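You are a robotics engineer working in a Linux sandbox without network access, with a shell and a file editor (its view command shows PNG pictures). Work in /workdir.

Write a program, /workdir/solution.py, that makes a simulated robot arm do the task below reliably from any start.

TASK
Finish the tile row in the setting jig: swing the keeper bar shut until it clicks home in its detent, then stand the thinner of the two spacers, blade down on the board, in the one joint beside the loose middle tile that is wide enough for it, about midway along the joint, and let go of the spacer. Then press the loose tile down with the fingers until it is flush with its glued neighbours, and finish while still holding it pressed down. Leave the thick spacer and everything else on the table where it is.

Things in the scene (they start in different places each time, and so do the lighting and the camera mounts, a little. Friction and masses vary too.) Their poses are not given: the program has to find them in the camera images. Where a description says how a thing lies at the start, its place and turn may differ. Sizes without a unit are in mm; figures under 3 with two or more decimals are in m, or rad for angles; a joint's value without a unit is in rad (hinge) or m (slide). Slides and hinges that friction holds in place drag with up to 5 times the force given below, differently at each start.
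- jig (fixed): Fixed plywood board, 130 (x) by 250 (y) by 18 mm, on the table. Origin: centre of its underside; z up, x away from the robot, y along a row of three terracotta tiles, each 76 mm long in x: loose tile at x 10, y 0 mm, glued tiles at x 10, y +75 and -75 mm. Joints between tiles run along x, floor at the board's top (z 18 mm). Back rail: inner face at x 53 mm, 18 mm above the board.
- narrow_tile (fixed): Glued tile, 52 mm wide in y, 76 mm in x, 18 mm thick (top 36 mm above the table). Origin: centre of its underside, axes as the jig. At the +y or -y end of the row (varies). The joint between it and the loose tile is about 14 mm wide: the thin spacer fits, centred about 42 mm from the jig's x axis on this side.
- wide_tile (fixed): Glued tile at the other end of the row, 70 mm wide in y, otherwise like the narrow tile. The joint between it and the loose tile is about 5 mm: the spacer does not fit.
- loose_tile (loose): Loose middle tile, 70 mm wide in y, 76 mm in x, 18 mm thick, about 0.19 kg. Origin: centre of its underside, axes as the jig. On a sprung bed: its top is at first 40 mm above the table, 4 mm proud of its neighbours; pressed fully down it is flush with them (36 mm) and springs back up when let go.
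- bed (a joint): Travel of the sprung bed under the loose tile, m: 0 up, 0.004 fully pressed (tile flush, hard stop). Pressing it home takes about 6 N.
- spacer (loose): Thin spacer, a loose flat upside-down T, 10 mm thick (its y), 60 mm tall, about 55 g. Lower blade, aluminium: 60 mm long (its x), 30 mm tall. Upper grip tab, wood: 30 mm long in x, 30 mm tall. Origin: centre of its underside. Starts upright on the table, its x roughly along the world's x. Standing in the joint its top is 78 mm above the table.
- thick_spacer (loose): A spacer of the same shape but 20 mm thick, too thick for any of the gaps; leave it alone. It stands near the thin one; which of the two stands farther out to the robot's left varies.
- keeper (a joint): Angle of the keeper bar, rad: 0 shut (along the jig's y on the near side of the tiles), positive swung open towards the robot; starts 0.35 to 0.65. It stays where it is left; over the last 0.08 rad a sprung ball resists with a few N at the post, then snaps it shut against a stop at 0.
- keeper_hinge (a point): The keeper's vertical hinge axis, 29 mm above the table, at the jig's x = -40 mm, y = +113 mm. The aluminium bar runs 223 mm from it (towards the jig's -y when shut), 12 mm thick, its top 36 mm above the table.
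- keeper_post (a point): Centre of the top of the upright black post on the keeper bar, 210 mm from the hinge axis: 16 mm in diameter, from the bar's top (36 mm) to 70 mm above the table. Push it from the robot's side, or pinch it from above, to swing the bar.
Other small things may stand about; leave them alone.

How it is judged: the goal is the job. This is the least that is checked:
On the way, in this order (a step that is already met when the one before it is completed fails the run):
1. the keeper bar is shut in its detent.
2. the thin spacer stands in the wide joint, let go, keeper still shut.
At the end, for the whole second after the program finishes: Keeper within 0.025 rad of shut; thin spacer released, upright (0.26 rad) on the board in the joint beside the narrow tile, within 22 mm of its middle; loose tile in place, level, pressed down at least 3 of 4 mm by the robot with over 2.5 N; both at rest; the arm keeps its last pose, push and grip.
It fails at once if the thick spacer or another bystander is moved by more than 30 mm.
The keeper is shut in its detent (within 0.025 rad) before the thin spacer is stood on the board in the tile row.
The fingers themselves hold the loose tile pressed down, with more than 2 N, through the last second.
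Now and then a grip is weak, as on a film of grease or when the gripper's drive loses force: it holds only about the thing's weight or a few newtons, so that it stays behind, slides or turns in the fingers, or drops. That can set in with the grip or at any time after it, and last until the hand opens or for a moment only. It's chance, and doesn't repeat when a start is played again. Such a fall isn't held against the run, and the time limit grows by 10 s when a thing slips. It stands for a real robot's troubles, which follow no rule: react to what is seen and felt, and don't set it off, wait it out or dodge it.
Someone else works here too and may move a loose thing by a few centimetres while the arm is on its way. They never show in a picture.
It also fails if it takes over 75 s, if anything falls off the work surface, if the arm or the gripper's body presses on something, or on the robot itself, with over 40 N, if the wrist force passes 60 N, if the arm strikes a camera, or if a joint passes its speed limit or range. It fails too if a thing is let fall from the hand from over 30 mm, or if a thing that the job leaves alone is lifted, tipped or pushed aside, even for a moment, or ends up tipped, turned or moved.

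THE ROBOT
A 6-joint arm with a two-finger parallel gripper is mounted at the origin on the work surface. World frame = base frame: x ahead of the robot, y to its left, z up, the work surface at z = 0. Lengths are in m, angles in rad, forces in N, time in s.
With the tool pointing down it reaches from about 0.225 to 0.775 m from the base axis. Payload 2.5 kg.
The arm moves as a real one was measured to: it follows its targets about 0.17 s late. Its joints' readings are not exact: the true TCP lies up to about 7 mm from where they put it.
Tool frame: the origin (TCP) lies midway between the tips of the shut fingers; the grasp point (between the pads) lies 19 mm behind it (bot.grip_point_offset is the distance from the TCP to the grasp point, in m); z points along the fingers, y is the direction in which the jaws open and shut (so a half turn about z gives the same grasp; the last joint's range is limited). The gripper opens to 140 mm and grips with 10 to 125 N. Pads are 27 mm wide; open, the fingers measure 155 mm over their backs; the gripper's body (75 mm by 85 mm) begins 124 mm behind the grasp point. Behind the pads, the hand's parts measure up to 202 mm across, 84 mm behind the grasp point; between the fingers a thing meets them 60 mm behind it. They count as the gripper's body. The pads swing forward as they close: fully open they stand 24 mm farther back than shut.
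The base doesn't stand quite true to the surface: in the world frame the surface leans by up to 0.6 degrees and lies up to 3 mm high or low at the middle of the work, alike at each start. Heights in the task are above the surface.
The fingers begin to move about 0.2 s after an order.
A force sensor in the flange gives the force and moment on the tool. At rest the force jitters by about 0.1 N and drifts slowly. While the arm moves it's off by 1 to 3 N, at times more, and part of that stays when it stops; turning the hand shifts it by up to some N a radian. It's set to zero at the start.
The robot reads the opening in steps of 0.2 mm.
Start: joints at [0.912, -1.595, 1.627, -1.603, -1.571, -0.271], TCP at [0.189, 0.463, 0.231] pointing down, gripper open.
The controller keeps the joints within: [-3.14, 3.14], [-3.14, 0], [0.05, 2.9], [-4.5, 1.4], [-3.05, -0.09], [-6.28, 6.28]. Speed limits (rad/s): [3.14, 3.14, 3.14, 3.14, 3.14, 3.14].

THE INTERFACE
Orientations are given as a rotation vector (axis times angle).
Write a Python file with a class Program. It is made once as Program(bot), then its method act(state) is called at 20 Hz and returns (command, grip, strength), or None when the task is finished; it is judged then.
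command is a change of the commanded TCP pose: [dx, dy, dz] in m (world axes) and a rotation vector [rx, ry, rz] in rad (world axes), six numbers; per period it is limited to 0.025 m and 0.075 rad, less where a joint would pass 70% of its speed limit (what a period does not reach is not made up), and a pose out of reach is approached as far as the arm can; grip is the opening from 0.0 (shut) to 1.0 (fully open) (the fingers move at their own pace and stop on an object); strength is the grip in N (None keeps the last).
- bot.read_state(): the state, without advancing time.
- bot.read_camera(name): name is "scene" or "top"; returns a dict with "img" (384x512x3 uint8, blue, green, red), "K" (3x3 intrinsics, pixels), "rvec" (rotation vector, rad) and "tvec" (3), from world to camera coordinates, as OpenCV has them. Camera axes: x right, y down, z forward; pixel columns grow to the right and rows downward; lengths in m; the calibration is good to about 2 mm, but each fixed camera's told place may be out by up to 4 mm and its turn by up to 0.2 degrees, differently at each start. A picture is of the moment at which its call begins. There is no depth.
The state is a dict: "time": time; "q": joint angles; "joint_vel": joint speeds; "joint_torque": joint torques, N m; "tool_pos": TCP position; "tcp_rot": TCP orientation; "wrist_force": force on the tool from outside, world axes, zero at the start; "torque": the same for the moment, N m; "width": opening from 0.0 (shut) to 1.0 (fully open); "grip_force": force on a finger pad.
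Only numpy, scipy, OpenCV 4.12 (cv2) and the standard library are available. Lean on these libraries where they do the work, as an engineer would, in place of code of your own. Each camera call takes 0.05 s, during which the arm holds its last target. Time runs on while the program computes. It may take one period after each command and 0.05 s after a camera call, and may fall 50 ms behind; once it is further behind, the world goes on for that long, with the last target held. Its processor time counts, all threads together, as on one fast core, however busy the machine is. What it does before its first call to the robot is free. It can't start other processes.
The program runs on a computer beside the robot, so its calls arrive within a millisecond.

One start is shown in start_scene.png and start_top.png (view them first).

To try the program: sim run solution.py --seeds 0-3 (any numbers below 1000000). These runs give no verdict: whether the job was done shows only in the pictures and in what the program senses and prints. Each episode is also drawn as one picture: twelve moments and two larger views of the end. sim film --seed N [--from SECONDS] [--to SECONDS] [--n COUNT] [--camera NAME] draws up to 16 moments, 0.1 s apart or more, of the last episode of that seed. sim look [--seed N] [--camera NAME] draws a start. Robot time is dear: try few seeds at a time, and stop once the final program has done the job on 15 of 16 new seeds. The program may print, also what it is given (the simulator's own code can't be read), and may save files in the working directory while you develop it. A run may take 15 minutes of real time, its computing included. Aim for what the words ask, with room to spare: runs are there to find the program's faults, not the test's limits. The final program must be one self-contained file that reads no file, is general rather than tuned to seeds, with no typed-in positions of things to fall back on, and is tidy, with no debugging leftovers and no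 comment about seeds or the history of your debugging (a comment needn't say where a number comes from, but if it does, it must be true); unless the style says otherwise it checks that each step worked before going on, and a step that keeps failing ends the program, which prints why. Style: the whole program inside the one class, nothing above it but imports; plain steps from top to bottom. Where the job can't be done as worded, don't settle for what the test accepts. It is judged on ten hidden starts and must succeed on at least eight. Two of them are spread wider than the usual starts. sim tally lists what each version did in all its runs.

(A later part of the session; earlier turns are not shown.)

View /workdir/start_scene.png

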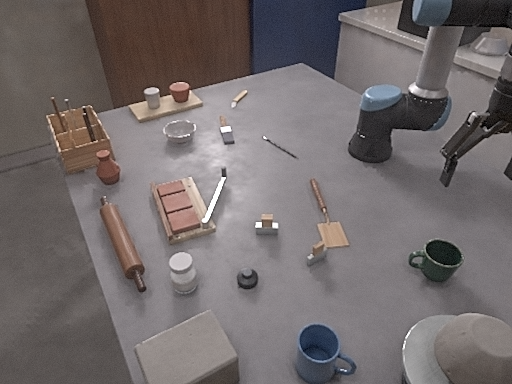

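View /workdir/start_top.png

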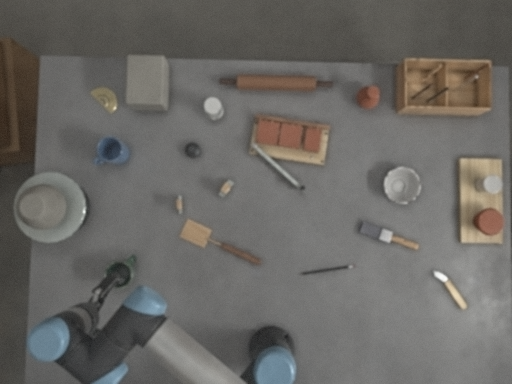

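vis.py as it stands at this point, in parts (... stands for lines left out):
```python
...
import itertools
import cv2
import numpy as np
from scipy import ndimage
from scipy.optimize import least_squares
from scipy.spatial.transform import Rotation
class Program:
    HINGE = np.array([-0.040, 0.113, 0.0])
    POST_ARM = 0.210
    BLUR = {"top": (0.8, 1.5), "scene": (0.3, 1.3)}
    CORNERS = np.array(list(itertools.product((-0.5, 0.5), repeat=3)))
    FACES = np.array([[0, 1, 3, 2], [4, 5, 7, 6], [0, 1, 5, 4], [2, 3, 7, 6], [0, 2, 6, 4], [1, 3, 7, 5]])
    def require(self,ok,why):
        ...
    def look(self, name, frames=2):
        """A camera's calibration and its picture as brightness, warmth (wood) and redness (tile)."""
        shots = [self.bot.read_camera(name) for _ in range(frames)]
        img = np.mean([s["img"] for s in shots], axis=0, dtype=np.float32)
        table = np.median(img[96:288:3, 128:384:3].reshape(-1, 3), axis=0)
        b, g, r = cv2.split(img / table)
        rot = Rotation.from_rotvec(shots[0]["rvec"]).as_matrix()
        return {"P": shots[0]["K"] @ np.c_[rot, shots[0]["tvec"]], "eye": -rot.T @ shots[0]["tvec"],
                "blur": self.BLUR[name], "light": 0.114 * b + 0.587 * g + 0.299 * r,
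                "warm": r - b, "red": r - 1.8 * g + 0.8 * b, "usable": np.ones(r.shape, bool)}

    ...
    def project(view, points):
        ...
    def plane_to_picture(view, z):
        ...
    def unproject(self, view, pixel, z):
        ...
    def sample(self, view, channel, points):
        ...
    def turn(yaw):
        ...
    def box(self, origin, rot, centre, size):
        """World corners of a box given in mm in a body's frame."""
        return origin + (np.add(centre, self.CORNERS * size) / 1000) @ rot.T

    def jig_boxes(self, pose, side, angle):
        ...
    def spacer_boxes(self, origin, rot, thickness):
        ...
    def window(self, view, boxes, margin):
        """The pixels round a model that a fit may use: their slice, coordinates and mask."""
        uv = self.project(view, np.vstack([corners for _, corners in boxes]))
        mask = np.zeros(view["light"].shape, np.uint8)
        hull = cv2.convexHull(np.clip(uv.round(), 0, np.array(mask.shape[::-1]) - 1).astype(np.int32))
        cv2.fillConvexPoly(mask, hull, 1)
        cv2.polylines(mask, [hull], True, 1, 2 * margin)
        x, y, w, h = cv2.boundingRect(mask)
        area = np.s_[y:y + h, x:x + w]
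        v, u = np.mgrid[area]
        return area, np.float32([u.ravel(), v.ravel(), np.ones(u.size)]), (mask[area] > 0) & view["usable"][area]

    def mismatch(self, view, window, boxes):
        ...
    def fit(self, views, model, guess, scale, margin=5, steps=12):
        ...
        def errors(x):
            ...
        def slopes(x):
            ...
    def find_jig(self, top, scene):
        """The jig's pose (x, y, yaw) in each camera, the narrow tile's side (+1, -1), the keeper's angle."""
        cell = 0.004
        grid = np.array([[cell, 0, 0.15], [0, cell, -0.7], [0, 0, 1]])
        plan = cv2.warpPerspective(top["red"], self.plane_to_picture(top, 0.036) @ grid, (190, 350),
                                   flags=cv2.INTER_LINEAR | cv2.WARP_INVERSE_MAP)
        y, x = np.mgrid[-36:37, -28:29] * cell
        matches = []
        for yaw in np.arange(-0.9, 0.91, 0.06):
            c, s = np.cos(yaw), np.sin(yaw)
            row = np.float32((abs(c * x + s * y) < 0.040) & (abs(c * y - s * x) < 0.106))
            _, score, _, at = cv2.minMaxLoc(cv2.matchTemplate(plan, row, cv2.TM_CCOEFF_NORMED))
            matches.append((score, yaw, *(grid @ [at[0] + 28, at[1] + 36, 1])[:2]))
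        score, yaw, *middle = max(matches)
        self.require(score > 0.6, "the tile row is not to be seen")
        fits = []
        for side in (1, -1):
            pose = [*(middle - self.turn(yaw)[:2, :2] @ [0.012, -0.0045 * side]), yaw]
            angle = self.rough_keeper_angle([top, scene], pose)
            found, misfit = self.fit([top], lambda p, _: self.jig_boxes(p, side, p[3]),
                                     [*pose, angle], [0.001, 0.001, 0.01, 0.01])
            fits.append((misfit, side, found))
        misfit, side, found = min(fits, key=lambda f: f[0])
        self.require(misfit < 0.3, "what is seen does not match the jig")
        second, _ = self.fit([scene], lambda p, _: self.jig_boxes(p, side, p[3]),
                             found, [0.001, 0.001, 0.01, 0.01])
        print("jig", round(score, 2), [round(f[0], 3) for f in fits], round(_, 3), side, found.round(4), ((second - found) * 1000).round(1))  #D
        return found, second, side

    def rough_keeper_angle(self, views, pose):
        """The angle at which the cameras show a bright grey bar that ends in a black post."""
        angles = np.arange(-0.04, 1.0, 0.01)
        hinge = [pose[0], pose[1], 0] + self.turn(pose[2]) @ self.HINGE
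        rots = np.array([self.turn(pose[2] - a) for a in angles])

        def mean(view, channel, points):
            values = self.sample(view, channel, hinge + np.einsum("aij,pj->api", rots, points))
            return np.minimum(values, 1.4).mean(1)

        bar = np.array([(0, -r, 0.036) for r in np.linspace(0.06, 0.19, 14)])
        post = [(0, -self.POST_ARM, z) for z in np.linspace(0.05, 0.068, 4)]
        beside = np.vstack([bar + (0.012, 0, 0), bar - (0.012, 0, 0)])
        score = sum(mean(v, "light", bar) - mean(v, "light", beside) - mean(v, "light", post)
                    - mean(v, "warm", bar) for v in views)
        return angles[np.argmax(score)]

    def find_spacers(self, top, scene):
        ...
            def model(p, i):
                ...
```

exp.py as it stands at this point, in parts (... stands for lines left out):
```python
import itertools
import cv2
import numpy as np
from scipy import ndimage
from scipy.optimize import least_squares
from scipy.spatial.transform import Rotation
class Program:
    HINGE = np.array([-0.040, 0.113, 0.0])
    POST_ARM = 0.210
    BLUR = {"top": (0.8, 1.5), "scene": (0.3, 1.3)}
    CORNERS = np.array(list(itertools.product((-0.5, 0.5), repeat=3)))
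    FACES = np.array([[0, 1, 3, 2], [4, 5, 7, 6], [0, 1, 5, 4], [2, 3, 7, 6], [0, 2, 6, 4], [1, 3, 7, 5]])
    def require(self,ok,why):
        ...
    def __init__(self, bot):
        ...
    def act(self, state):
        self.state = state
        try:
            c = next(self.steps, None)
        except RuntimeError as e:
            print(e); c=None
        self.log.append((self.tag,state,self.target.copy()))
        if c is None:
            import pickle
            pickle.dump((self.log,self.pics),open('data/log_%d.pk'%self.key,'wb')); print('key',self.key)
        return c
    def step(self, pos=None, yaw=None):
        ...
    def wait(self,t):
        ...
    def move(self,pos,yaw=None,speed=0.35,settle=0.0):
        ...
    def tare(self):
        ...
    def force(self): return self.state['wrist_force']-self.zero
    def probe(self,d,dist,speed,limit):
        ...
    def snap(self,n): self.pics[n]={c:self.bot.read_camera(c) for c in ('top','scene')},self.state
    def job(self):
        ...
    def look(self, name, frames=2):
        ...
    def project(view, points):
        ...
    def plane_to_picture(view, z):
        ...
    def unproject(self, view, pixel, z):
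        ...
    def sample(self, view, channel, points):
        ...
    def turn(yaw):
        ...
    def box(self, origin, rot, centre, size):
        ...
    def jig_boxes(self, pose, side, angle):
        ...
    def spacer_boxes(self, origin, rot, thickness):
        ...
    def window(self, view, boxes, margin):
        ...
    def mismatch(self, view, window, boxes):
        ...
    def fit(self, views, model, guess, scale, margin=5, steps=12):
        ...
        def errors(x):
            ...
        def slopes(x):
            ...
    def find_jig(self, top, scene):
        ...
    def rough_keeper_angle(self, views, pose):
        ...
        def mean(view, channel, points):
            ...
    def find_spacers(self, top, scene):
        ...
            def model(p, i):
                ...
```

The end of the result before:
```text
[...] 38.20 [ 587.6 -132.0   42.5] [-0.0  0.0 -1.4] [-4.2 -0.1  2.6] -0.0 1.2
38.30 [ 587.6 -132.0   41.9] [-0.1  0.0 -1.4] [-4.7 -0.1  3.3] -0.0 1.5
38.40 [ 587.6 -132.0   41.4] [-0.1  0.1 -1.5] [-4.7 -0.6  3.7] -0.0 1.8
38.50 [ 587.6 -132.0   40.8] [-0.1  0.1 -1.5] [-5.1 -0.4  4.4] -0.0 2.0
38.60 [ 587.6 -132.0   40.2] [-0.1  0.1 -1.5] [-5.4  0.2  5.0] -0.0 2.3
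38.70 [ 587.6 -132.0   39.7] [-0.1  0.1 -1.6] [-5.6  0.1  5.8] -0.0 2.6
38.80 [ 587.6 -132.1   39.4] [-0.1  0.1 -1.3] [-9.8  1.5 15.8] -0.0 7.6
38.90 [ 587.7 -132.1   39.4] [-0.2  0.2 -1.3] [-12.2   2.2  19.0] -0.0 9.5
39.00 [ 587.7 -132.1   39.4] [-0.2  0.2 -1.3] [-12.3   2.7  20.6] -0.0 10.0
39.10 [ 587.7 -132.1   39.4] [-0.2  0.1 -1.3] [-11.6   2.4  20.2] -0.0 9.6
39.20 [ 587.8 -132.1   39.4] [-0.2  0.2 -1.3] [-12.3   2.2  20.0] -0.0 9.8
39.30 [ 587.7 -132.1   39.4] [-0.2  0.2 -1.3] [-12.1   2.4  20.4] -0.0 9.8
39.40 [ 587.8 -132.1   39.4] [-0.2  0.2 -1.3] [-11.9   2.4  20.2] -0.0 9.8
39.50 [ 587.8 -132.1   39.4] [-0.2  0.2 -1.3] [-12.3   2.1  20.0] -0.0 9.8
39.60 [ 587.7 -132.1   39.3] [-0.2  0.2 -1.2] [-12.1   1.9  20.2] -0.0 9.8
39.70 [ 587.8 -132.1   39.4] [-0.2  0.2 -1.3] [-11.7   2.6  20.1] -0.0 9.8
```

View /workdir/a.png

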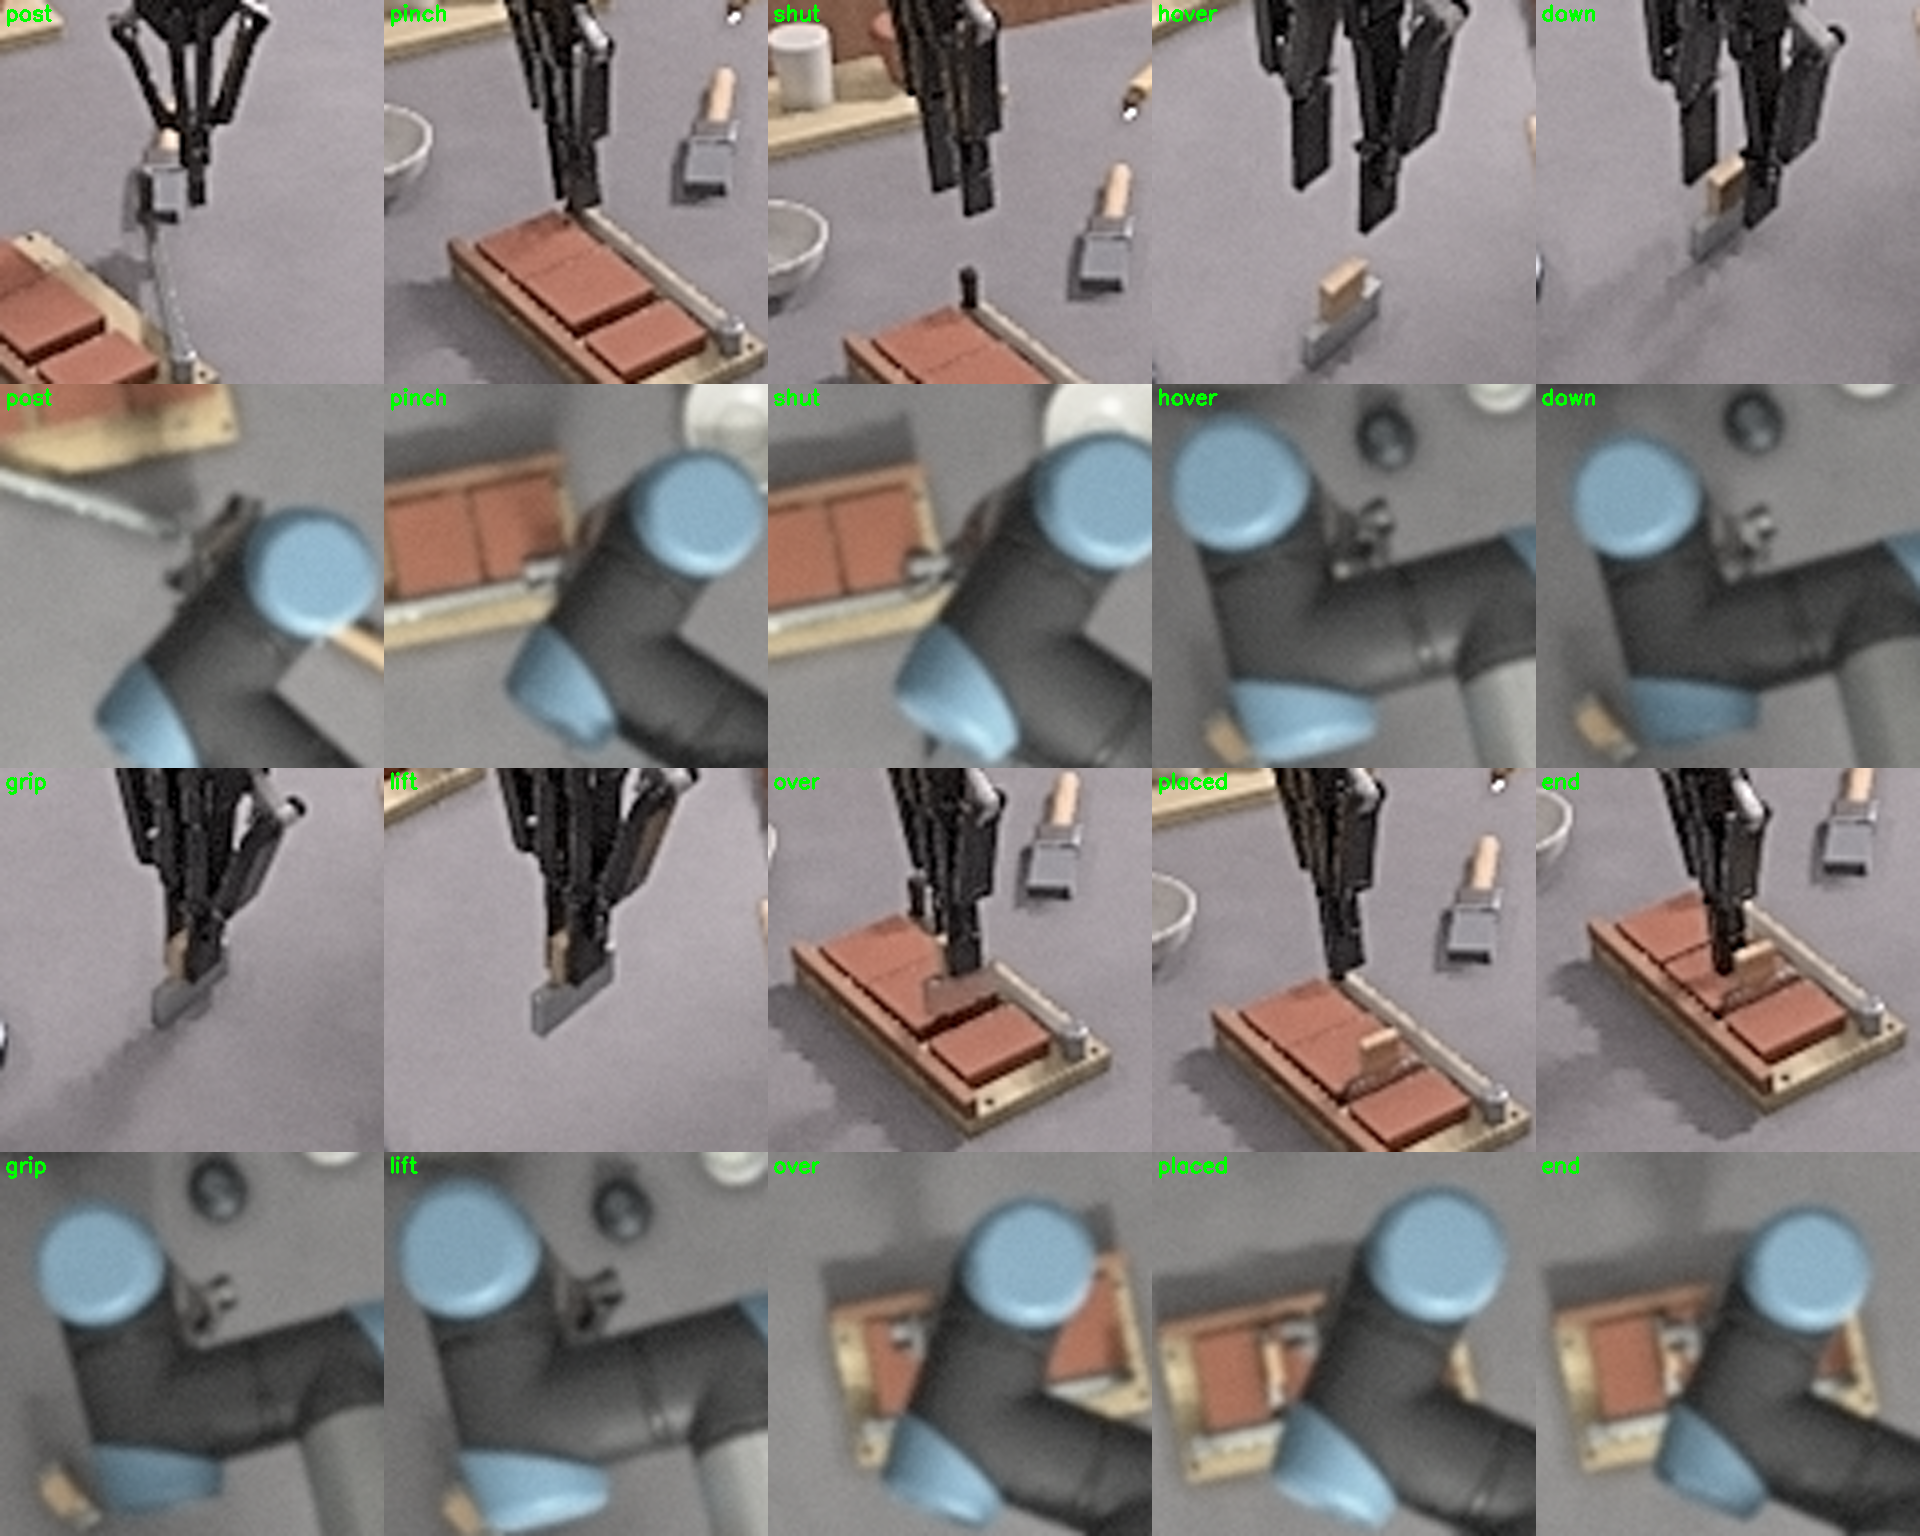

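```bash
cd /workdir; cat > solution.py <<'E'
import itertools

import cv2
import numpy as np
from scipy import ndimage
from scipy.optimize import least_squares
from scipy.spatial.transform import Rotation


class Program:
    """Shuts the keeper, stands the thin spacer in the wide joint and holds the loose tile down.

    Things are found by fitting box models to the pictures. Touching the keeper's post then tells
    how far the arm's readings lie from the top camera's, which the tight joint calls for.
    Each step is a generator that yields one command per period. Units: m, rad, N, s.
    """

    UP = np.array([0.0, 0.0, 1.0])
    HINGE = np.array([-0.040, 0.113, 0.0])  # in the jig's frame
    POST_ARM = 0.210                        # hinge to post
    POST_WIDTH = 0.0155                     # opening read with the post lightly pinched
    PUSH_REACH = 0.0145                     # TCP to the post's axis when a shut finger's back pushes it
    POST_HEIGHT = 0.050                     # fingertips when working on the post
    GRIP_HEIGHT = 0.036                     # fingertips above the spacer's underside
    TRAVEL_HEIGHT = 0.135
    GRIP_FORCE = 40.0
    PRESS_FORCE = 13.0
    THIN_LIMIT = 0.0172                     # a fitted thickness below this is the thin spacer's
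    WOOD = 0.11                             # warmth above which a pixel is wood or tile
    CHANNELS = {"light": 0.25, "warm": 1.0, "red": 1.0}  # weights in a fit
    BLUR = {"top": (0.8, 1.5), "scene": (0.3, 1.3)}      # of brightness and of colour, pixels
    CORNERS = np.array(list(itertools.product((-0.5, 0.5), repeat=3)))
    FACES = np.array([[0, 1, 3, 2], [4, 5, 7, 6], [0, 1, 5, 4], [2, 3, 7, 6], [0, 2, 6, 4], [1, 3, 7, 5]])

    class Failure(Exception):
        """A step could not be done."""

    def __init__(self, bot):
        self.bot = bot
        self.state = bot.read_state()
        self.target = np.array(self.state["tool_pos"])
        self.rot = Rotation.from_rotvec(self.state["tcp_rot"])
        tool_x = self.rot.apply([1, 0, 0])
        self.yaw, self.lean = np.arctan2(tool_x[1], tool_x[0]), 0.0
        self.gap, self.strength = 0.14, self.GRIP_FORCE
        self.zero_force = np.zeros(3)
        self.steps = self.job()

    def act(self, state):
        self.state = state
        try:
            return next(self.steps, None)
        except self.Failure as why:
            self.say(f"giving up: {why}")
            return None

    def say(self, text):
        print(f"{self.state['time']:5.1f} s  {text}")

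    def require(self, condition, why):
        if not condition:
            raise self.Failure(why)

    # ------------------------------------------------------------------ the job

    def job(self):
        self.find_jig()
        yield from self.shut_keeper()
        yield from self.set_spacer()
        yield from self.press_tile()

    def shut_keeper(self):
        for _ in range(3):
            if (yield from self.push_keeper()) and (yield from self.centre_on_post()):
                touched = True
            else:
                touched, self.offset = False, self.scene_shift / 2
            yield from self.stand_back_and_look()
            self.keeper = self.keeper_angle(self.jig, self.scene_shift)
            if touched and self.keeper < 0.055:
                self.say("keeper shut")
                return
            self.say(f"keeper not confirmed shut, seen at {self.keeper:.2f} rad")
        raise self.Failure("the keeper would not shut")

    def push_keeper(self):
        """Push the post round with the shut fingers to the hard stop, which also fixes the jig's x."""
        standoff, ahead = 0.036, self.turn(self.jig[2])[:, 0]
        self.gap, self.strength = 0.0, self.GRIP_FORCE
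        start = self.at_post(self.keeper, standoff)
        yield from self.move(start + 0.07 * self.UP, self.jig[2] - self.keeper + np.pi / 2)
        yield from self.move(start, speed=0.12, settle=True)
        for angle in np.linspace(self.keeper, 0, int(abs(self.keeper) / 0.012) + 2):
            yield self.command(self.at_post(angle, standoff), self.jig[2] - angle + np.pi / 2)
            if np.linalg.norm(self.force()) > 15:
                break
        stopped = yield from self.probe(ahead, 0.040, 0.012, 12)
        error = (self.state["tool_pos"] - self.at_post(0, self.PUSH_REACH)) @ ahead
        self.offset = self.offset + error * ahead
        yield from self.move(self.target - 0.008 * ahead)
        return stopped and abs(error) < 0.018

    def centre_on_post(self):
        """Pinch the post along the bar and give way until it is centred, which fixes the jig's y."""
        post, along = self.at_post(0, 0), self.turn(self.jig[2])[:, 1]
        yield from self.move(self.target + 0.04 * self.UP)
        self.gap, self.strength = 0.052, 10.0
        yield from self.move(post + 0.04 * self.UP, self.jig[2])
        yield from self.move(post, speed=0.08, settle=True)
        while abs(self.force() @ along) < 1.5 and self.gap > 0.010:
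            self.gap -= 0.001
            yield self.command()
        yield from self.wait(0.3)
        slack = max(self.opening() - self.POST_WIDTH, 0) / 2
        shift = (self.state["tool_pos"] - post) @ along + np.sign(self.force() @ along) * slack
        yield from self.move(post + shift * along)
        yield from self.set_gap(0.010)
        for _ in range(12):
            yield self.command(self.target + 2.5e-5 * (self.force() @ along) * along)
        centred = abs(self.opening() - self.POST_WIDTH) < 0.0015 and abs(self.force() @ along) < 4
        self.offset = self.offset + ((self.state["tool_pos"] - post) @ along) * along
        self.gap = 0.040
        yield from self.wait(0.3)
        return centred

    def set_spacer(self):
        spacer = self.find_thin_spacer()
        home = spacer["origin"]
        for _ in range(6):
            if spacer["lying"]:
                self.say("the spacer lies flat: standing it up")
                yield from self.stand_up(spacer, home)
            elif (yield from self.pick(spacer)):
                yield from self.insert()
            yield from self.stand_back_and_look()
            if self.spacer_in_joint():
                self.require(self.keeper_angle(self.jig, self.scene_shift) < 0.07, "the keeper came open")
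                self.say("spacer stands in the joint")
                return
            spacer = self.find_spacer_again()
        raise self.Failure("the spacer could not be stood in the joint")

    def pick(self, spacer):
        """Take the upright spacer by its tab and lift it. Returns whether it is in the hand."""
        base, yaw = spacer["origin"] + self.offset, self.nearest_grasp(spacer["yaw"])
        self.gap, self.strength = 0.038, self.GRIP_FORCE
        yield from self.move([*base[:2], self.TRAVEL_HEIGHT], yaw)
        yield from self.move(base + 0.095 * self.UP, settle=True)
        if not self.still_there(spacer):
            self.say("the spacer has been moved")
            return False
        yield from self.move(base + 0.070 * self.UP, speed=0.06)
        if (yield from self.probe(-self.UP, 0.070 - self.GRIP_HEIGHT, 0.022, 4)):
            self.say("the fingers met something on the way down to the spacer")
            return False
        yield from self.set_gap(0.0)
        if not (0.006 < self.opening() < 0.013 and self.state["grip_force"] > self.GRIP_FORCE / 2):
            self.say("no firm grip on the spacer")
            yield from self.set_gap(0.038)
            return False
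        yield from self.move([*base[:2], self.TRAVEL_HEIGHT], speed=0.2)
        return self.holding()

    def insert(self):
        """Lower the blade by feel into the wide joint and let go once it stands on the board."""
        rot = self.turn(self.jig[2])
        joint = self.on_jig(0.010, 0.042 * self.side, 0.018 + self.GRIP_HEIGHT) + self.offset
        yield from self.move([*joint[:2], self.TRAVEL_HEIGHT], self.jig[2])
        if not self.holding():
            return
        yield from self.move(joint + 0.052 * self.UP, settle=True)  # clear even if the spacer has slid
        for dx, dy in ((0, 0), (0, 0.003), (0, -0.003), (0.008, 0), (-0.008, 0)):
            yield from self.move([*(joint + rot @ [dx, dy, 0])[:2], self.target[2]])
            yield from self.probe(-self.UP, self.target[2] - joint[2] + 0.006, 0.016, 3)
            if not self.holding():
                return
            seated = self.target[2] < joint[2] + 0.010
            if not seated:  # on top of something, or slid in the fingers: feel for the glued tile's side
                rest = self.target
                yield from self.move(rest + 0.002 * self.UP, settle=True)
                seated = yield from self.probe(self.side * rot[:, 1], 0.007, 0.008, 2.5)
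                yield from self.move(rest + (0.001 if seated else 0.006) * self.UP, settle=True)
            if seated:
                yield from self.set_gap(0.030)
                return
            self.say("the blade missed the joint")
        raise self.Failure("the blade does not go into the joint")

    def stand_up(self, spacer, home):
        """Take the flat spacer by its tab's edges, turn it a quarter turn and stand it on the table."""
        towards_tab = spacer["rot"][:, 2]
        yaw = self.nearest_grasp(np.arctan2(towards_tab[1], towards_tab[0]))
        sign = np.sign(self.turn(yaw)[:, 0] @ towards_tab)
        tab = spacer["origin"] + self.offset + 0.044 * towards_tab
        spot, heading = self.clear_spot(home)
        self.gap, self.strength = 0.052, 1.5 * self.GRIP_FORCE
        yield from self.move([*tab[:2], self.TRAVEL_HEIGHT], yaw, sign * np.pi / 6)
        yield from self.move(tab + 0.022 * self.UP, speed=0.2, settle=True)
        yield from self.probe(-self.UP, 0.035, 0.016, 3)
        yield from self.move(self.target + 0.0025 * self.UP)
        yield from self.set_gap(0.018)
        if not 0.025 < self.opening() < 0.034:
            self.say("no grip on the flat spacer's tab")
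            yield from self.set_gap(0.052)
            return
        self.gap = 0.0
        yield from self.move([*tab[:2], self.TRAVEL_HEIGHT], speed=0.25)
        if not self.holding():
            return
        tool_x = -sign * heading
        yield from self.move([*spot[:2], self.TRAVEL_HEIGHT], np.arctan2(tool_x[1], tool_x[0]), -sign * np.pi / 3)
        if not self.holding():
            return
        yield from self.move(spot + 0.062 * self.UP, speed=0.2, settle=True)
        yield from self.probe(-self.UP, 0.035, 0.016, 3)
        yield from self.set_gap(0.052)

    def press_tile(self):
        """Press the loose tile to its stop with the shut fingers and stay there."""
        tile = self.on_jig(0.010, -0.002 * self.side, 0.040) + self.offset
        self.gap, self.strength = 0.0, self.GRIP_FORCE
        yield from self.move(tile + 0.07 * self.UP, self.jig[2])
        for push in self.PRESS_FORCE * np.array([1.0, 1.4, 1.8]):
            yield from self.move(tile + 0.014 * self.UP, speed=0.15, settle=True)
            untouched = self.target[2]
            while self.force()[2] < 0.6 * push and self.target[2] > tile[2] - 0.018:
                if self.force()[2] < 1.2:
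                    untouched = self.state["tool_pos"][2]
                yield self.command(self.target - (0.0004 if self.force()[2] < 1.2 else 0.0002) * self.UP)
            for _ in range(20):
                yield self.command(self.target + 1e-5 * (self.force() - push * self.UP))
            travel = untouched - self.state["tool_pos"][2]
            if 0.0033 < travel < 0.007 and self.force()[2] > 0.8 * push:
                self.say(f"tile held down {travel * 1000:.1f} mm with {self.force()[2]:.0f} N")
                return
            self.say(f"the tile went down {travel * 1000:.1f} mm under {self.force()[2]:.0f} N")
        raise self.Failure("the loose tile would not go flush")

    # ------------------------------------------------------------------ moving and feeling

    def command(self, pos=None, yaw=None, lean=None):
        """One period's command to a pose; lean tips the hand about the jaws' axis."""
        pos = self.target if pos is None else np.array(pos, float)
        self.yaw = self.yaw if yaw is None else yaw
        self.lean = self.lean if lean is None else lean
        rot = Rotation.from_euler("ZYX", [self.yaw, self.lean, np.pi])
        change = [*(pos - self.target), *(rot * self.rot.inv()).as_rotvec()]
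        self.target, self.rot = pos, rot
        return change, self.gap / 0.14, self.strength

    def wait(self, seconds):
        for _ in range(round(seconds * 20)):
            yield self.command()

    def move(self, pos, yaw=None, lean=None, speed=0.4, settle=False):
        """Go smoothly along a straight line. With settle, come to rest there and zero the force."""
        start = np.array([*self.target, self.yaw, self.lean])
        way = np.array([*pos, self.yaw if yaw is None else yaw, self.lean if lean is None else lean]) - start
        distance, angle = np.linalg.norm(way[:3]), np.linalg.norm(way[3:])
        seconds = max(np.pi / 2 * distance / speed, np.pi / 2 * angle / 1.3, np.sqrt(3.3 * distance))
        for phase in np.linspace(0, np.pi, int(seconds * 20) + 2)[1:]:
            pose = start + way * (1 - np.cos(phase)) / 2
            yield self.command(pose[:3], *pose[3:])
        if settle:
            yield from self.come_to_rest()

    def come_to_rest(self):
        """Wait for the arm, make up any motion the controller cut short, and zero the force."""
        for _ in range(6):
            yield from self.wait(0.3)
            forces = []
            for _ in range(3):
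                yield self.command()
                forces.append(self.state["wrist_force"])
            self.zero_force = np.mean(forces, axis=0)
            goal, pos, rot = self.target, self.state["tool_pos"], Rotation.from_rotvec(self.state["tcp_rot"])
            if np.linalg.norm(goal - pos) < 0.002 and (self.rot * rot.inv()).magnitude() < 0.01:
                return
            self.target, self.rot = np.array(pos), rot
            yield self.command(goal)
        raise self.Failure("the arm cannot reach the pose it needs")

    def probe(self, direction, distance, speed, limit):
        """Creep along a direction. Returns True, with the load taken off, if something resists."""
        for _ in range(round(distance / speed * 20)):
            yield self.command(self.target + direction * speed / 20)
            if -self.force() @ direction > limit:
                lead = (self.target - self.state["tool_pos"]) @ direction
                yield self.command(self.target - lead * direction)
                return True
        return False

    def set_gap(self, gap):
        """Move the fingers gently to an opening and wait for them."""
        for between in np.linspace(self.gap, gap, int(abs(gap - self.gap) / 0.003) + 2)[1:]:
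            self.gap = between
            yield self.command()
        yield from self.wait(0.35)

    def stand_back_and_look(self):
        """Rise, go beside the jig where the arm hides none of the work, and take both pictures."""
        yield from self.move([*self.target[:2], self.TRAVEL_HEIGHT])
        yield from self.move(self.on_jig(-0.07, -0.18, self.TRAVEL_HEIGHT), self.jig[2], 0.0, settle=True)
        self.views = [self.look("top"), self.look("scene")]

    def force(self):
        return self.state["wrist_force"] - self.zero_force

    def opening(self):
        return self.state["width"] * 0.14

    def holding(self):
        held = self.opening() > 0.005
        if not held:
            self.say("the spacer slipped out of the fingers")
        return held

    # ------------------------------------------------------------------ geometry

    @staticmethod
    def turn(yaw):
        c, s = np.cos(yaw), np.sin(yaw)
        return np.array([[c, -s, 0], [s, c, 0], [0, 0, 1]])

    @staticmethod
    def nearest_grasp(yaw):
        return (yaw + np.pi / 2) % np.pi - np.pi / 2

    def on_jig(self, x, y, z):
        """A point of the jig's frame as the top camera places it."""
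        return [*self.jig[:2], 0] + self.turn(self.jig[2]) @ [x, y, z]

    def at_post(self, angle, standoff):
        """The TCP's place on the robot's side of the post, with the keeper at an angle."""
        arm = self.turn(self.jig[2] - angle) @ [-standoff, -self.POST_ARM, self.POST_HEIGHT]
        return self.on_jig(*self.HINGE) + arm + self.offset

    def box(self, origin, rot, centre, size):
        """World corners of a box given in mm in a body's frame."""
        return origin + (np.add(centre, self.CORNERS * size) / 1000) @ rot.T

    def jig_boxes(self, pose, side):
        """The jig at (x, y, yaw, keeper angle) as (material, box) pairs in drawing order."""
        origin, rot = np.array([*pose[:2], 0]), self.turn(pose[2])
        hinge, bar = origin + rot @ self.HINGE, self.turn(pose[2] - pose[3])
        return [("board", self.box(origin, rot, (0, 0, 9), (130, 250, 18))),
                ("tile", self.box(origin, rot, (10, -75, 27), (76, 61 + 9 * side, 18))),
                ("tile", self.box(origin, rot, (10, 0, 29), (76, 70, 22))),
                ("tile", self.box(origin, rot, (10, 75, 27), (76, 61 - 9 * side, 18))),
                ("rail", self.box(origin, rot, (59, 0, 27), (12, 250, 18))),
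                ("metal", self.box(hinge, bar, (0, -108, 29), (12, 230, 14))),
                ("post", self.box(hinge, bar, (0, -210, 53), (14, 14, 34)))]

    def spacer_boxes(self, origin, rot, thickness):
        return [("metal", self.box(origin, rot, (0, 0, 15), (60, thickness * 1000, 30))),
                ("wood", self.box(origin, rot, (0, 0, 45), (30, thickness * 1000, 30)))]

    # ------------------------------------------------------------------ finding things

    def find_jig(self):
        """Find the jig's pose, the narrow tile's side, the keeper's angle and how the cameras disagree."""
        top, scene = self.views = self.first_views = [self.look("top"), self.look("scene")]
        cell = 0.004
        grid = np.array([[cell, 0, 0.15], [0, cell, -0.7], [0, 0, 1]])
        plan = cv2.warpPerspective(top["red"], self.plane_to_picture(top, 0.036) @ grid, (200, 350),
                                   flags=cv2.INTER_LINEAR | cv2.WARP_INVERSE_MAP)
        y, x = np.mgrid[-36:37, -28:29] * cell
        matches = []
        for yaw in np.arange(-0.9, 0.91, 0.06):
            c, s = np.cos(yaw), np.sin(yaw)
            row = np.float32((abs(c * x + s * y) < 0.040) & (abs(c * y - s * x) < 0.106))
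            _, score, _, at = cv2.minMaxLoc(cv2.matchTemplate(plan, row, cv2.TM_CCOEFF_NORMED))
            matches.append((score, yaw, *(grid @ [at[0] + 28, at[1] + 36, 1])[:2]))
        score, yaw, *middle = max(matches)
        self.require(score > 0.6, "the tile row is not to be seen")
        fits, scale = {}, [0.001, 0.001, 0.01, 0.01]
        for side in (1, -1):
            pose = [*(middle - self.turn(yaw)[:2, :2] @ [0.012, -0.0045 * side]), yaw]
            pose.append(self.keeper_angle(pose, np.zeros(3)))
            fits[side] = self.fit([top], lambda p, _: self.jig_boxes(p, side), pose, scale)
        self.side = min(fits, key=lambda side: fits[side][1])
        pose, misfit, _ = fits[self.side]
        self.require(misfit < 0.3, "what is seen does not match the jig")
        second = self.fit([scene], lambda p, _: self.jig_boxes(p, self.side), pose, scale)[0]
        self.jig = np.array([*pose[:2], (pose[2] + second[2]) / 2])
        self.scene_shift = np.array([*(second - pose)[:2], 0])
        self.offset = self.scene_shift / 2  # from the top camera's places to the arm's, until touch tells
        self.keeper = self.keeper_angle(self.jig, self.scene_shift)

    def keeper_angle(self, pose, scene_shift):
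        """The angle at which the cameras show a bright grey bar that ends in a black post."""
        angles = np.arange(-0.04, 1.0, 0.005)
        hinge = [*pose[:2], 0] + self.turn(pose[2]) @ self.HINGE
        rots = np.array([self.turn(pose[2] - a) for a in angles])
        bar = np.array([(0, -r, 0.036) for r in np.linspace(0.06, 0.19, 14)])
        post = [(0, -self.POST_ARM, z) for z in np.linspace(0.05, 0.068, 4)]
        beside = np.vstack([bar + (0.012, 0, 0), bar - (0.012, 0, 0)])
        score = 0
        for view, shift in zip(self.views, (0, scene_shift)):
            for weight, channel, points in ((1, "light", bar), (-1, "light", beside),
                                            (-2, "light", post), (-2, "warm", bar)):
                seen = self.sample(view, view[channel], hinge + shift + np.einsum("aij,pj->api", rots, points))
                score = score + weight * np.minimum(seen, 1.4).mean(1)
        return angles[np.argmax(score)]

    def find_thin_spacer(self):
        """Fit a spacer at each small wooden patch, take the thinnest, and note the scene without it."""
        top, scene = self.views
        tabs, large = [], []
        for view, first, shift, size in zip(self.views, self.first_views, (0, self.scene_shift), (19, 30)):
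            centres, mask = self.wooden_patches(view, size)
            large.append(mask | self.wooden_patches(first, size)[1])  # the arm may hide part of a thing
            tabs += [self.unproject(view, c, 0.050) - shift for c in centres if not large[-1][int(c[1]), int(c[0])]]
        behind = sum(cv2.warpPerspective(large[0], self.plane_to_picture(scene, z, self.scene_shift)
                                         @ np.linalg.inv(self.plane_to_picture(top, z)), large[0].shape[::-1])
                     for z in (0.0, 0.018))
        views = [dict(view, usable=cv2.dilate(mask, np.ones((3, 3))) == 0)
                 for view, mask in ((top, large[0]), (scene, behind))]
        spacers = []
        for tab in tabs:
            warmth = min(self.sample(top, top["warm"], tab), self.sample(scene, scene["warm"], tab + self.scene_shift))
            known = any(np.linalg.norm((s["origin"] - tab)[:2]) < 0.025 for s in spacers)
            if warmth > 0.07 and 0.2 < np.hypot(*tab[:2]) < 0.85 and not known:
                spacer = self.fit_spacer(views, [([*tab[:2], 0], yaw, False) for yaw in (-1.2, -0.4, 0.4, 1.2)])
                if spacer["misfit"] < 0.5 and spacer["origin"][2] == 0 and spacer["thickness"] > 0.006:
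                    spacers.append(spacer)
        self.require(spacers, "no spacer is to be seen")
        thin = min(spacers, key=lambda s: s["thickness"])
        self.require(thin["thickness"] < self.THIN_LIMIT, "only the thick spacer is to be seen")
        self.backdrops = [self.erase(view, boxes) for view, boxes in zip(self.views, thin["boxes"])]
        return thin

    def wooden_patches(self, view, size):
        """The centres of the wood-coloured patches up to a size in pixels, and a mask of the larger ones."""
        _, labels, stats, centres = cv2.connectedComponentsWithStats(np.uint8(view["warm"] > self.WOOD))
        large = stats[:, 2:4].max(1) > size
        return centres[~large & (stats[:, 4] >= 8)], np.uint8(large[labels] & (labels > 0))

    def still_there(self, spacer):
        """Whether the scene camera, which sees under the hand, shows the spacer where it was."""
        before, now = self.views[1], self.look("scene", 1)
        area, _, mask = self.window(before, spacer["boxes"][1], 2)
        old, new, empty = [v["warm"][area][mask] for v in (before, now, self.backdrops[1])]
        likeness = np.corrcoef(old - empty, new - empty)[0, 1]
        return likeness > 0.7

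    def spacer_in_joint(self):
        joint = self.on_jig(0.010, 0.042 * self.side, 0.018)
        spacer = self.fit_spacer(self.views_with_backdrops(), [(joint, self.jig[2], False)])
        error = self.turn(self.jig[2]).T @ (spacer["origin"] - joint)
        return (spacer["misfit"] < 0.6 and spacer["evidence"] > 0.5 and abs(spacer["yaw"] - self.jig[2]) < 0.25
                and np.all(abs(error) < (0.018, 0.008, 0.010)))

    def find_spacer_again(self):
        """Find the thin spacer, upright or flat, where the colours have changed."""
        views = self.views_with_backdrops()
        top = views[0]
        change = np.hypot(*[top[c] - top["backdrop"][c] for c in ("warm", "red")])
        _, _, stats, centres = cv2.connectedComponentsWithStats(np.uint8(cv2.blur(change, (3, 3)) > 0.09))
        spacers = []
        for patch in 1 + np.argsort(-stats[1:, 4])[:3]:
            local = self.turn(self.jig[2]).T @ (self.unproject(top, centres[patch], 0.04) - self.on_jig(0, 0, 0))
            over_jig = abs(local[0]) < 0.065 and abs(local[1]) < 0.125
            floor, reach = (0.038, 0.025) if over_jig else (0.0, 0.045)  # on the table only the tab shows
            upright = self.unproject(top, centres[patch], floor + 0.050) - 0.050 * self.UP
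            flat = self.unproject(top, centres[patch], floor + 0.005)
            guesses = [(upright, yaw, False) for yaw in (-1.2, -0.4, 0.4, 1.2)]
            guesses += [(flat - reach * self.turn(yaw)[:, 1], yaw, True) for yaw in np.arange(12) * np.pi / 6]
            spacer = self.fit_spacer(views, guesses)
            if spacer["misfit"] < 0.6 and (spacer["lying"] or spacer["thickness"] < self.THIN_LIMIT):
                spacers.append(spacer)
        self.require(spacers, "the thin spacer is not to be seen standing or lying flat")
        return max(spacers, key=lambda s: s["evidence"])

    def clear_spot(self, home):
        """A bare spot near home for the spacer, and the direction in which the hand can lean from it."""
        top = self.backdrops[0]
        edges = sum(ndimage.gaussian_gradient_magnitude(top[c], 1.0) for c in self.CHANNELS)
        clutter = cv2.dilate(np.float32(edges > 0.04), np.ones((5, 5)))
        footprint = np.mgrid[-0.05:0.2:0.01, -0.07:0.071:0.01, 0.03:0.031].reshape(3, -1).T
        weights = np.exp(-np.hypot(*footprint.T[:2]) / 0.08)
        options = []
        for dx, dy, swing in itertools.product((0, -0.05, -0.1), (0, -0.05, 0.05), (-1.6, -2.0, -1.2, 1.6, 2.0)):
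            spot = np.array([home[0] + dx, home[1] + dy, 0])
            rot = self.turn(np.arctan2(spot[1], spot[0]) + swing)
            cost = self.sample(top, clutter, spot + footprint @ rot.T) @ weights
            options.append((cost + 10 * abs(np.linalg.norm(spot) - 0.55), spot + self.offset, rot[:, 0]))
        return min(options, key=lambda option: option[0])[1:]

    # ------------------------------------------------------------------ pictures and model fitting

    def look(self, name, frames=2):
        """A camera's calibration and its picture as brightness, warmth (wood) and redness (tile)."""
        shots = [self.bot.read_camera(name) for _ in range(frames)]
        img = np.mean([s["img"] for s in shots], axis=0, dtype=np.float32)
        table = np.median(img[96:288:3, 128:384:3].reshape(-1, 3), axis=0)
        b, g, r = cv2.split(img / table)
        rot = Rotation.from_rotvec(shots[0]["rvec"]).as_matrix()
        return {"P": shots[0]["K"] @ np.c_[rot, shots[0]["tvec"]], "eye": -rot.T @ shots[0]["tvec"],
                "light": 0.114 * b + 0.587 * g + 0.299 * r, "warm": r - b, "red": r - 1.8 * g + 0.8 * b,
                "blur": self.BLUR[name], "usable": np.ones(r.shape, bool),
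                "backdrop": dict.fromkeys(self.CHANNELS, np.zeros_like(r))}

    def views_with_backdrops(self):
        return [dict(view, backdrop=backdrop) for view, backdrop in zip(self.views, self.backdrops)]

    def erase(self, view, boxes):
        """The view with a thing painted over from its surroundings."""
        area, _, mask = self.window(view, boxes, 3)
        hole = np.zeros_like(view["usable"])
        hole[area] = mask
        nearest = tuple(ndimage.distance_transform_edt(hole, return_distances=False, return_indices=True))
        return view | {c: np.where(hole, cv2.blur(view[c][nearest], (5, 5)), view[c]) for c in self.CHANNELS}

    @staticmethod
    def project(view, points):
        h = np.asarray(points) @ view["P"][:, :3].T + view["P"][:, 3]
        return h[..., :2] / h[..., 2:]

    @staticmethod
    def plane_to_picture(view, z, shift=(0, 0)):
        return view["P"] @ np.array([[1, 0, shift[0]], [0, 1, shift[1]], [0, 0, z], [0, 0, 1]])

    def unproject(self, view, pixel, z):
        h = np.linalg.solve(self.plane_to_picture(view, z), [*pixel, 1.0])
        return np.array([h[0] / h[2], h[1] / h[2], z])

    def sample(self, view, image, points):
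        uv = self.project(view, np.atleast_2d(points))
        return ndimage.map_coordinates(image, [uv[..., 1], uv[..., 0]], order=1, mode="nearest")

    def fit_spacer(self, views, guesses):
        """Fit a spacer to both views, starting from the best of several (origin, yaw, lying) guesses."""
        across = np.cross(views[1]["eye"] - guesses[0][0], self.UP)
        across /= np.linalg.norm(across)
        rests = {False: np.eye(3), True: Rotation.from_euler("x", -np.pi / 2).as_matrix()}

        def refine(start, lying, margin, steps):
            def model(p, camera):  # p: x, y, z, yaw, thickness, the scene camera's sideways error
                origin = p[:3] + camera * (self.scene_shift + p[5] * across)
                return self.spacer_boxes(origin, self.turn(p[3]) @ rests[lying], 0.010 if lying else p[4])

            p, misfit, evidence = self.fit(views, model, start, [1e-3, 1e-3, 5e-4, 0.1, 1e-3, 3e-4], margin, steps)
            on_table = not lying and abs(p[2]) < 0.012
            return {"p": p, "origin": p[:3] * (1, 1, not on_table), "yaw": p[3], "thickness": p[4],
                    "rot": self.turn(p[3]) @ rests[lying], "lying": lying, "misfit": misfit,
                    "evidence": evidence, "boxes": [model(p, 0), model(p, 1)]}

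        rough = [refine([*origin, yaw, 0.012, 0], lying, 6, 4) for origin, yaw, lying in guesses]
        rough.sort(key=lambda s: -s["evidence"])
        return max((refine(s["p"], s["lying"], 4, 12) for s in rough[:2]), key=lambda s: s["evidence"])

    def fit(self, views, model, guess, scale, margin=5, steps=12):
        """Fit model(parameters, view's number) to the views.

        Returns the parameters, the share of the contrast left unexplained and the amount explained.
        """
        guess, scale = np.array(guess, float), np.array(scale, float)
        windows = [self.window(view, model(guess, i), margin) for i, view in enumerate(views)]

        def errors(x):
            parts = [self.mismatch(view, windows[i], model(guess + x * scale, i)) for i, view in enumerate(views)]
            return np.concatenate(parts + [0.01 * x])

        def slopes(x):
            here = errors(x)
            return np.transpose([(errors(x + d) - here) / 0.05 for d in 0.05 * np.eye(len(x))])

        best = least_squares(errors, np.zeros(len(guess)), slopes, x_scale=3.0, ftol=2e-3, max_nfev=steps)
        contrast = sum(weight ** 2 * (view[c][area] - view["backdrop"][c][area])[mask].var() * mask.sum()
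                       for view, (area, _, mask) in zip(views, windows) if mask.any()
                       for c, weight in self.CHANNELS.items())
        return guess + best.x * scale, (2 * best.cost + 1e-6) / (contrast + 1e-6), contrast - 2 * best.cost

    def window(self, view, boxes, margin):
        """The pixels round a model that a fit may use: their slice, coordinates and mask."""
        uv = self.project(view, np.vstack([corners for _, corners in boxes]))
        mask = np.zeros(view["usable"].shape, np.uint8)
        hull = cv2.convexHull(np.clip(uv.round(), 0, np.array(mask.shape[::-1]) - 1).astype(np.int32))
        cv2.fillConvexPoly(mask, hull, 1)
        cv2.polylines(mask, [hull], True, 1, 2 * margin)
        x, y, w, h = cv2.boundingRect(mask)
        area = np.s_[y:y + h, x:x + w]
        v, u = np.mgrid[area]
        return area, np.float32([u.ravel(), v.ravel(), np.ones(u.size)]), (mask[area] > 0) & view["usable"][area]

    def draw(self, view, pixels, boxes):
        """How much of each pixel is covered by each visible face, and by each material."""
        faces, materials, free = [], {}, np.ones(pixels.shape[1], np.float32)
        for material, corners in reversed(boxes):
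            quads = corners[self.FACES]
            centres = quads.mean(1)
            facing = np.sum((centres - corners.mean(0)) * (view["eye"] - centres), axis=1) > 0
            uv = self.project(view, quads[facing])
            normals = (np.roll(uv, -1, axis=1) - uv)[..., ::-1] * (1, -1)
            normals /= np.linalg.norm(normals, axis=2, keepdims=True) + 1e-9
            normals *= np.sign(np.sum(normals * (uv.mean(1, keepdims=True) - uv), axis=2, keepdims=True))
            edges = np.dstack([normals, -np.sum(normals * uv, axis=2)]).astype(np.float32)
            inside = 0.5 * np.tanh(2.0 * (edges @ pixels))
            cover = np.maximum(inside[:, :2] + inside[:, 2:], 0).prod(axis=1) * free
            faces += list(cover)
            materials[material] = materials.get(material, 0) + cover.sum(0)
            free = np.maximum(free - cover.sum(0), 0)
        return faces, list(materials.values())

    def mismatch(self, view, window, boxes):
        """Picture minus model on its backdrop, with the best brightness per face and colour per material."""
        area, pixels, mask = window
        errors = []
        for layers, blur, channels in zip(self.draw(view, pixels, boxes), view["blur"], (["light"], ["warm", "red"])):
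            stack = np.stack(layers + [pixels[2]], axis=1).reshape(*mask.shape, -1)
            model = cv2.GaussianBlur(stack, (0, 0), blur)[mask].astype(float)
            free = 1 - model[:, :-1].sum(1)
            seen = np.transpose([self.CHANNELS[c] * (view[c][area][mask] - free * view["backdrop"][c][area][mask])
                                 for c in channels])
            shades = np.linalg.solve(model.T @ model + 0.05 * np.eye(model.shape[1]), model.T @ seen)
            errors.append((seen - model @ shades).ravel())
        return np.concatenate(errors)
E
cat > devtail.txt <<'E'


import pickle
np.set_printoptions(suppress=True,linewidth=170)
Base=Program
class Rec:
    def __init__(s,b): s.b=b; s.shots=[]
    def read_state(s): return s.b.read_state()
    def read_camera(s,n):
        c=s.b.read_camera(n); s.shots.append((n,c)); return c
class Program(Base):
    def __init__(s,bot):
        super().__init__(Rec(bot)); s.log=[]
    def act(s,st):
        c=super().act(st)
        g=s.steps;names=[]
        while g is not None and hasattr(g,'gi_code'): names.append(g.gi_code.co_name); g=g.gi_yieldfrom
        s.names=names
        tag=[n for n in names if n not in('move','wait','probe','set_gap','come_to_rest')][-1]
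        s.log.append((tag,st,s.target.copy()))
        if c is None:
            k=int(s.views[0]['eye'][0]*1e6); print('key',k,'jig',s.jig.round(3),s.side,'shift',(s.scene_shift*1e3).round(1),'off-mean',((s.offset-s.scene_shift/2)*1e3).round(1))
            pickle.dump((s.log,s.bot.shots),open('data/log_%d.pk'%k,'wb'))
        return s.tamper(c)
    def tamper(s,c): return c
    def fit_spacer(s,v,g):
        r=super().fit_spacer(v,g)
        p=r['p'].copy()
        if len(g)==1: p[:3]=s.turn(s.jig[2]).T@(p[:3]-g[0][0]); p[3]-=s.jig[2]
        print('   fit',len(g),(p*[1e3,1e3,1e3,57.3,1e3,1e3]).round(1),'lying' if r['lying'] else '','mis %.2f ev %.2f'%(r['misfit'],r['evidence']));return r
    def keeper_angle(s,p,sh):
        r=super().keeper_angle(p,sh)
        if sh.any(): print('   keeper %.3f'%r)
        return r
E
cat > mk.sh <<'E'
(sed 's/^        return likeness >/        print("   likeness %.2f"%likeness)\n&/' solution.py; cat devtail.txt $1) > dev.py
E
sh mk.sh; time sim run dev.py --seeds 2-7
```

```text
seed 2: ran (47.74 s, 1.24 s of it while the program computed)
  peaks (forces smoothed over 0.04 s; joint_speed as a share of its limit): {'wrist_N': 18.51, 'joint_speed': 0.41}; upsets: ['spacer was moved 19 mm at 19.6 s']
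  printed:
       keeper 0.460
       keeper 0.005
     17.4 s  keeper shut
       fit 4 [548.4 173.5   1.8 -21.5  21.1   3.7]  mis 0.06 ev 14.27
       fit 4 [504.1 322.    1.5 -28.1  12.2   5.8]  mis 0.07 ev 12.04
       likeness 0.29
     21.1 s  the spacer has been moved
       fit 1 [-0.8  2.8 -8.6  1.9  0.8 -1.2]  mis 10.79 ev -0.48
       fit 16 [521.  312.7   1.6 -27.9  11.3   4.9]  mis 0.06 ev 10.59
       likeness 1.00
       fit 1 [-0.8  2.6  2.2 -0.  13.6  1.1]  mis 0.56 ev 6.76
       keeper 0.005
     40.9 s  spacer stands in the joint
     46.4 s  tile held down 4.6 mm with 12 N
    key 406992 jig [ 0.61  -0.098 -0.166] -1 shift [-5.6 11.8  0. ] off-mean [-0.1 -6.1  0. ]
seed 3: ran (40.08 s, 0.68 s of it while the program computed)
  peaks (forces smoothed over 0.04 s; joint_speed as a share of its limit): {'wrist_N': 19.24, 'joint_speed': 0.56}; upsets: ['spacer was moved 25 mm at 1.9 s']
  printed:
       keeper 0.590
       keeper -0.000
     18.2 s  keeper shut
       fit 4 [584.4 338.9   0.2  22.   20.3   1.6]  mis 0.08 ev 14.80
       fit 4 [550.  171.4   1.1 -51.7  13.1   1.7]  mis 0.12 ev 8.74
       likeness 1.00
       fit 1 [ 1.   3.3  3.1  0.4 13.2  1.7]  mis 0.55 ev 5.09
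       keeper 0.005
     33.3 s  spacer stands in the joint
     38.8 s  tile held down 4.3 mm with 12 N
    key 420252 jig [ 0.666 -0.045  0.034] -1 shift [0.4 6.7 0. ] off-mean [2.  0.9 0. ]
seed 4: ran (50.37 s, 1.17 s of it while the program computed)
  peaks (forces smoothed over 0.04 s; joint_speed as a share of its limit): {'wrist_N': 18.61, 'joint_speed': 0.41}
  printed:
       keeper 0.410
       keeper 0.005
     17.9 s  keeper shut
       fit 4 [636.8 143.8  -0.3  -0.7  11.8  -0.6]  mis 0.16 ev 8.60
       fit 4 [530.5 372.7   1.   14.7  20.   -1.6]  mis 0.09 ev 12.11
       likeness 1.00
     24.4 s  no firm grip on the spacer
       fit 1 [-4.1 -1.3  2.   8.5  0.9 -0.3]  mis 32.18 ev -1.55
       fit 16 [636.7 142.5  -0.1  -0.6  11.5  -0.8]  mis 0.09 ev 7.30
       likeness 1.00
       fit 1 [-0.2  2.1  2.  -0.4 14.   0.3]  mis 0.48 ev 5.83
       keeper 0.005
     43.6 s  spacer stands in the joint
     49.1 s  tile held down 4.2 mm with 12 N
    key 397959 jig [ 0.628 -0.116 -0.168] 1 shift [3.1 2.9 0. ] off-mean [ 5.7 -0.5  0. ]
seed 5: ran (40.4 s, 0.6 s of it while the program computed)
  peaks (forces smoothed over 0.04 s; joint_speed as a share of its limit): {'wrist_N': 17.91, 'joint_speed': 0.41}
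  printed:
       keeper 0.515
       keeper -0.000
     17.6 s  keeper shut
       fit 4 [510.3 332.4   0.1   9.   10.3   1. ]  mis 0.19 ev 8.00
       fit 4 [496.4 236.4   0.   -2.1  20.5   1.5]  mis 0.19 ev 14.30
       likeness 0.99
       fit 1 [-1.3  4.   5.4  7.  12.2  3.3]  mis 0.49 ev 4.02
       keeper -0.000
     33.6 s  spacer stands in the joint
     39.1 s  tile held down 4.3 mm with 11 N
    key 406254 jig [ 0.689  0.01  -0.083] -1 shift [2.5 0.5 0. ] off-mean [2.9 1.1 0. ]
seed 6: ran (51.16 s, 1.21 s of it while the program computed)
  peaks (forces smoothed over 0.04 s; joint_speed as a share of its limit): {'wrist_N': 24.81, 'joint_speed': 0.48}
  printed:
       keeper 0.620
       keeper 0.005
     18.2 s  keeper shut
       fit 4 [516.4 195.4  -1.   20.1  21.    0.9]  mis 0.11 ev 12.26
       fit 4 [420.6 439.4  -3.2  -0.7  11.8   1.8]  mis 0.12 ev 8.86
       likeness 1.00
       fit 1 [ -0.7   7.2  10.5 -15.4   5.5  -0.2]  mis 0.38 ev 7.56
       fit 16 [ 601.1 -158.7   47.    53.8   12.     3.2] lying mis 0.39 ev 7.80
     36.1 s  the spacer lies flat: standing it up
     41.5 s  no grip on the flat spacer's tab
       fit 1 [ 4.4  3.7  5.7 -8.7 10.4  0.6]  mis 0.42 ev 6.37
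       keeper 0.010
     44.4 s  spacer stands in the joint
     49.9 s  tile held down 4.4 mm with 12 N
    key 434303 jig [ 0.577 -0.104 -0.049] -1 shift [4.5 3.  0. ] off-mean [1.4 1.2 0. ]
seed 7: ran (39.82 s, 0.67 s of it while the program computed)
  peaks (forces smoothed over 0.04 s; joint_speed as a share of its limit): {'wrist_N': 17.93, 'joint_speed': 0.41}
  printed:
       keeper 0.580
       keeper -0.000
     17.8 s  keeper shut
       fit 4 [490.1 234.7  -0.2 -12.1  21.2   2.1]  mis 0.08 ev 13.27
       fit 4 [441.7 294.6  -1.3  -4.4  12.5   2.9]  mis 0.10 ev 6.71
       likeness 0.86
       fit 1 [ 1.5  4.6  4.9 -2.1 11.7  1.6]  mis 0.35 ev 9.65
       keeper -0.000
     32.9 s  spacer stands in the joint
     38.5 s  tile held down 4.5 mm with 11 N
    key 394653 jig [ 0.607  0.089 -0.112] 1 shift [-1.9  5.3  0. ] off-mean [5.9 0.9 0. ]
seed 2 drawn, picture: /workdir/pics/film_28_2.png
seed 3 drawn, picture: /workdir/pics/film_28_3.png
seed 4 drawn, picture: /workdir/pics/film_28_4.png
seed 5 drawn, picture: /workdir/pics/film_28_5.png
seed 6 drawn, picture: /workdir/pics/film_28_6.png
seed 7 drawn, picture: /workdir/pics/film_28_7.png
6 run

real	1m21.994s
user	0m0.030s
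sys	0m0.007s
```

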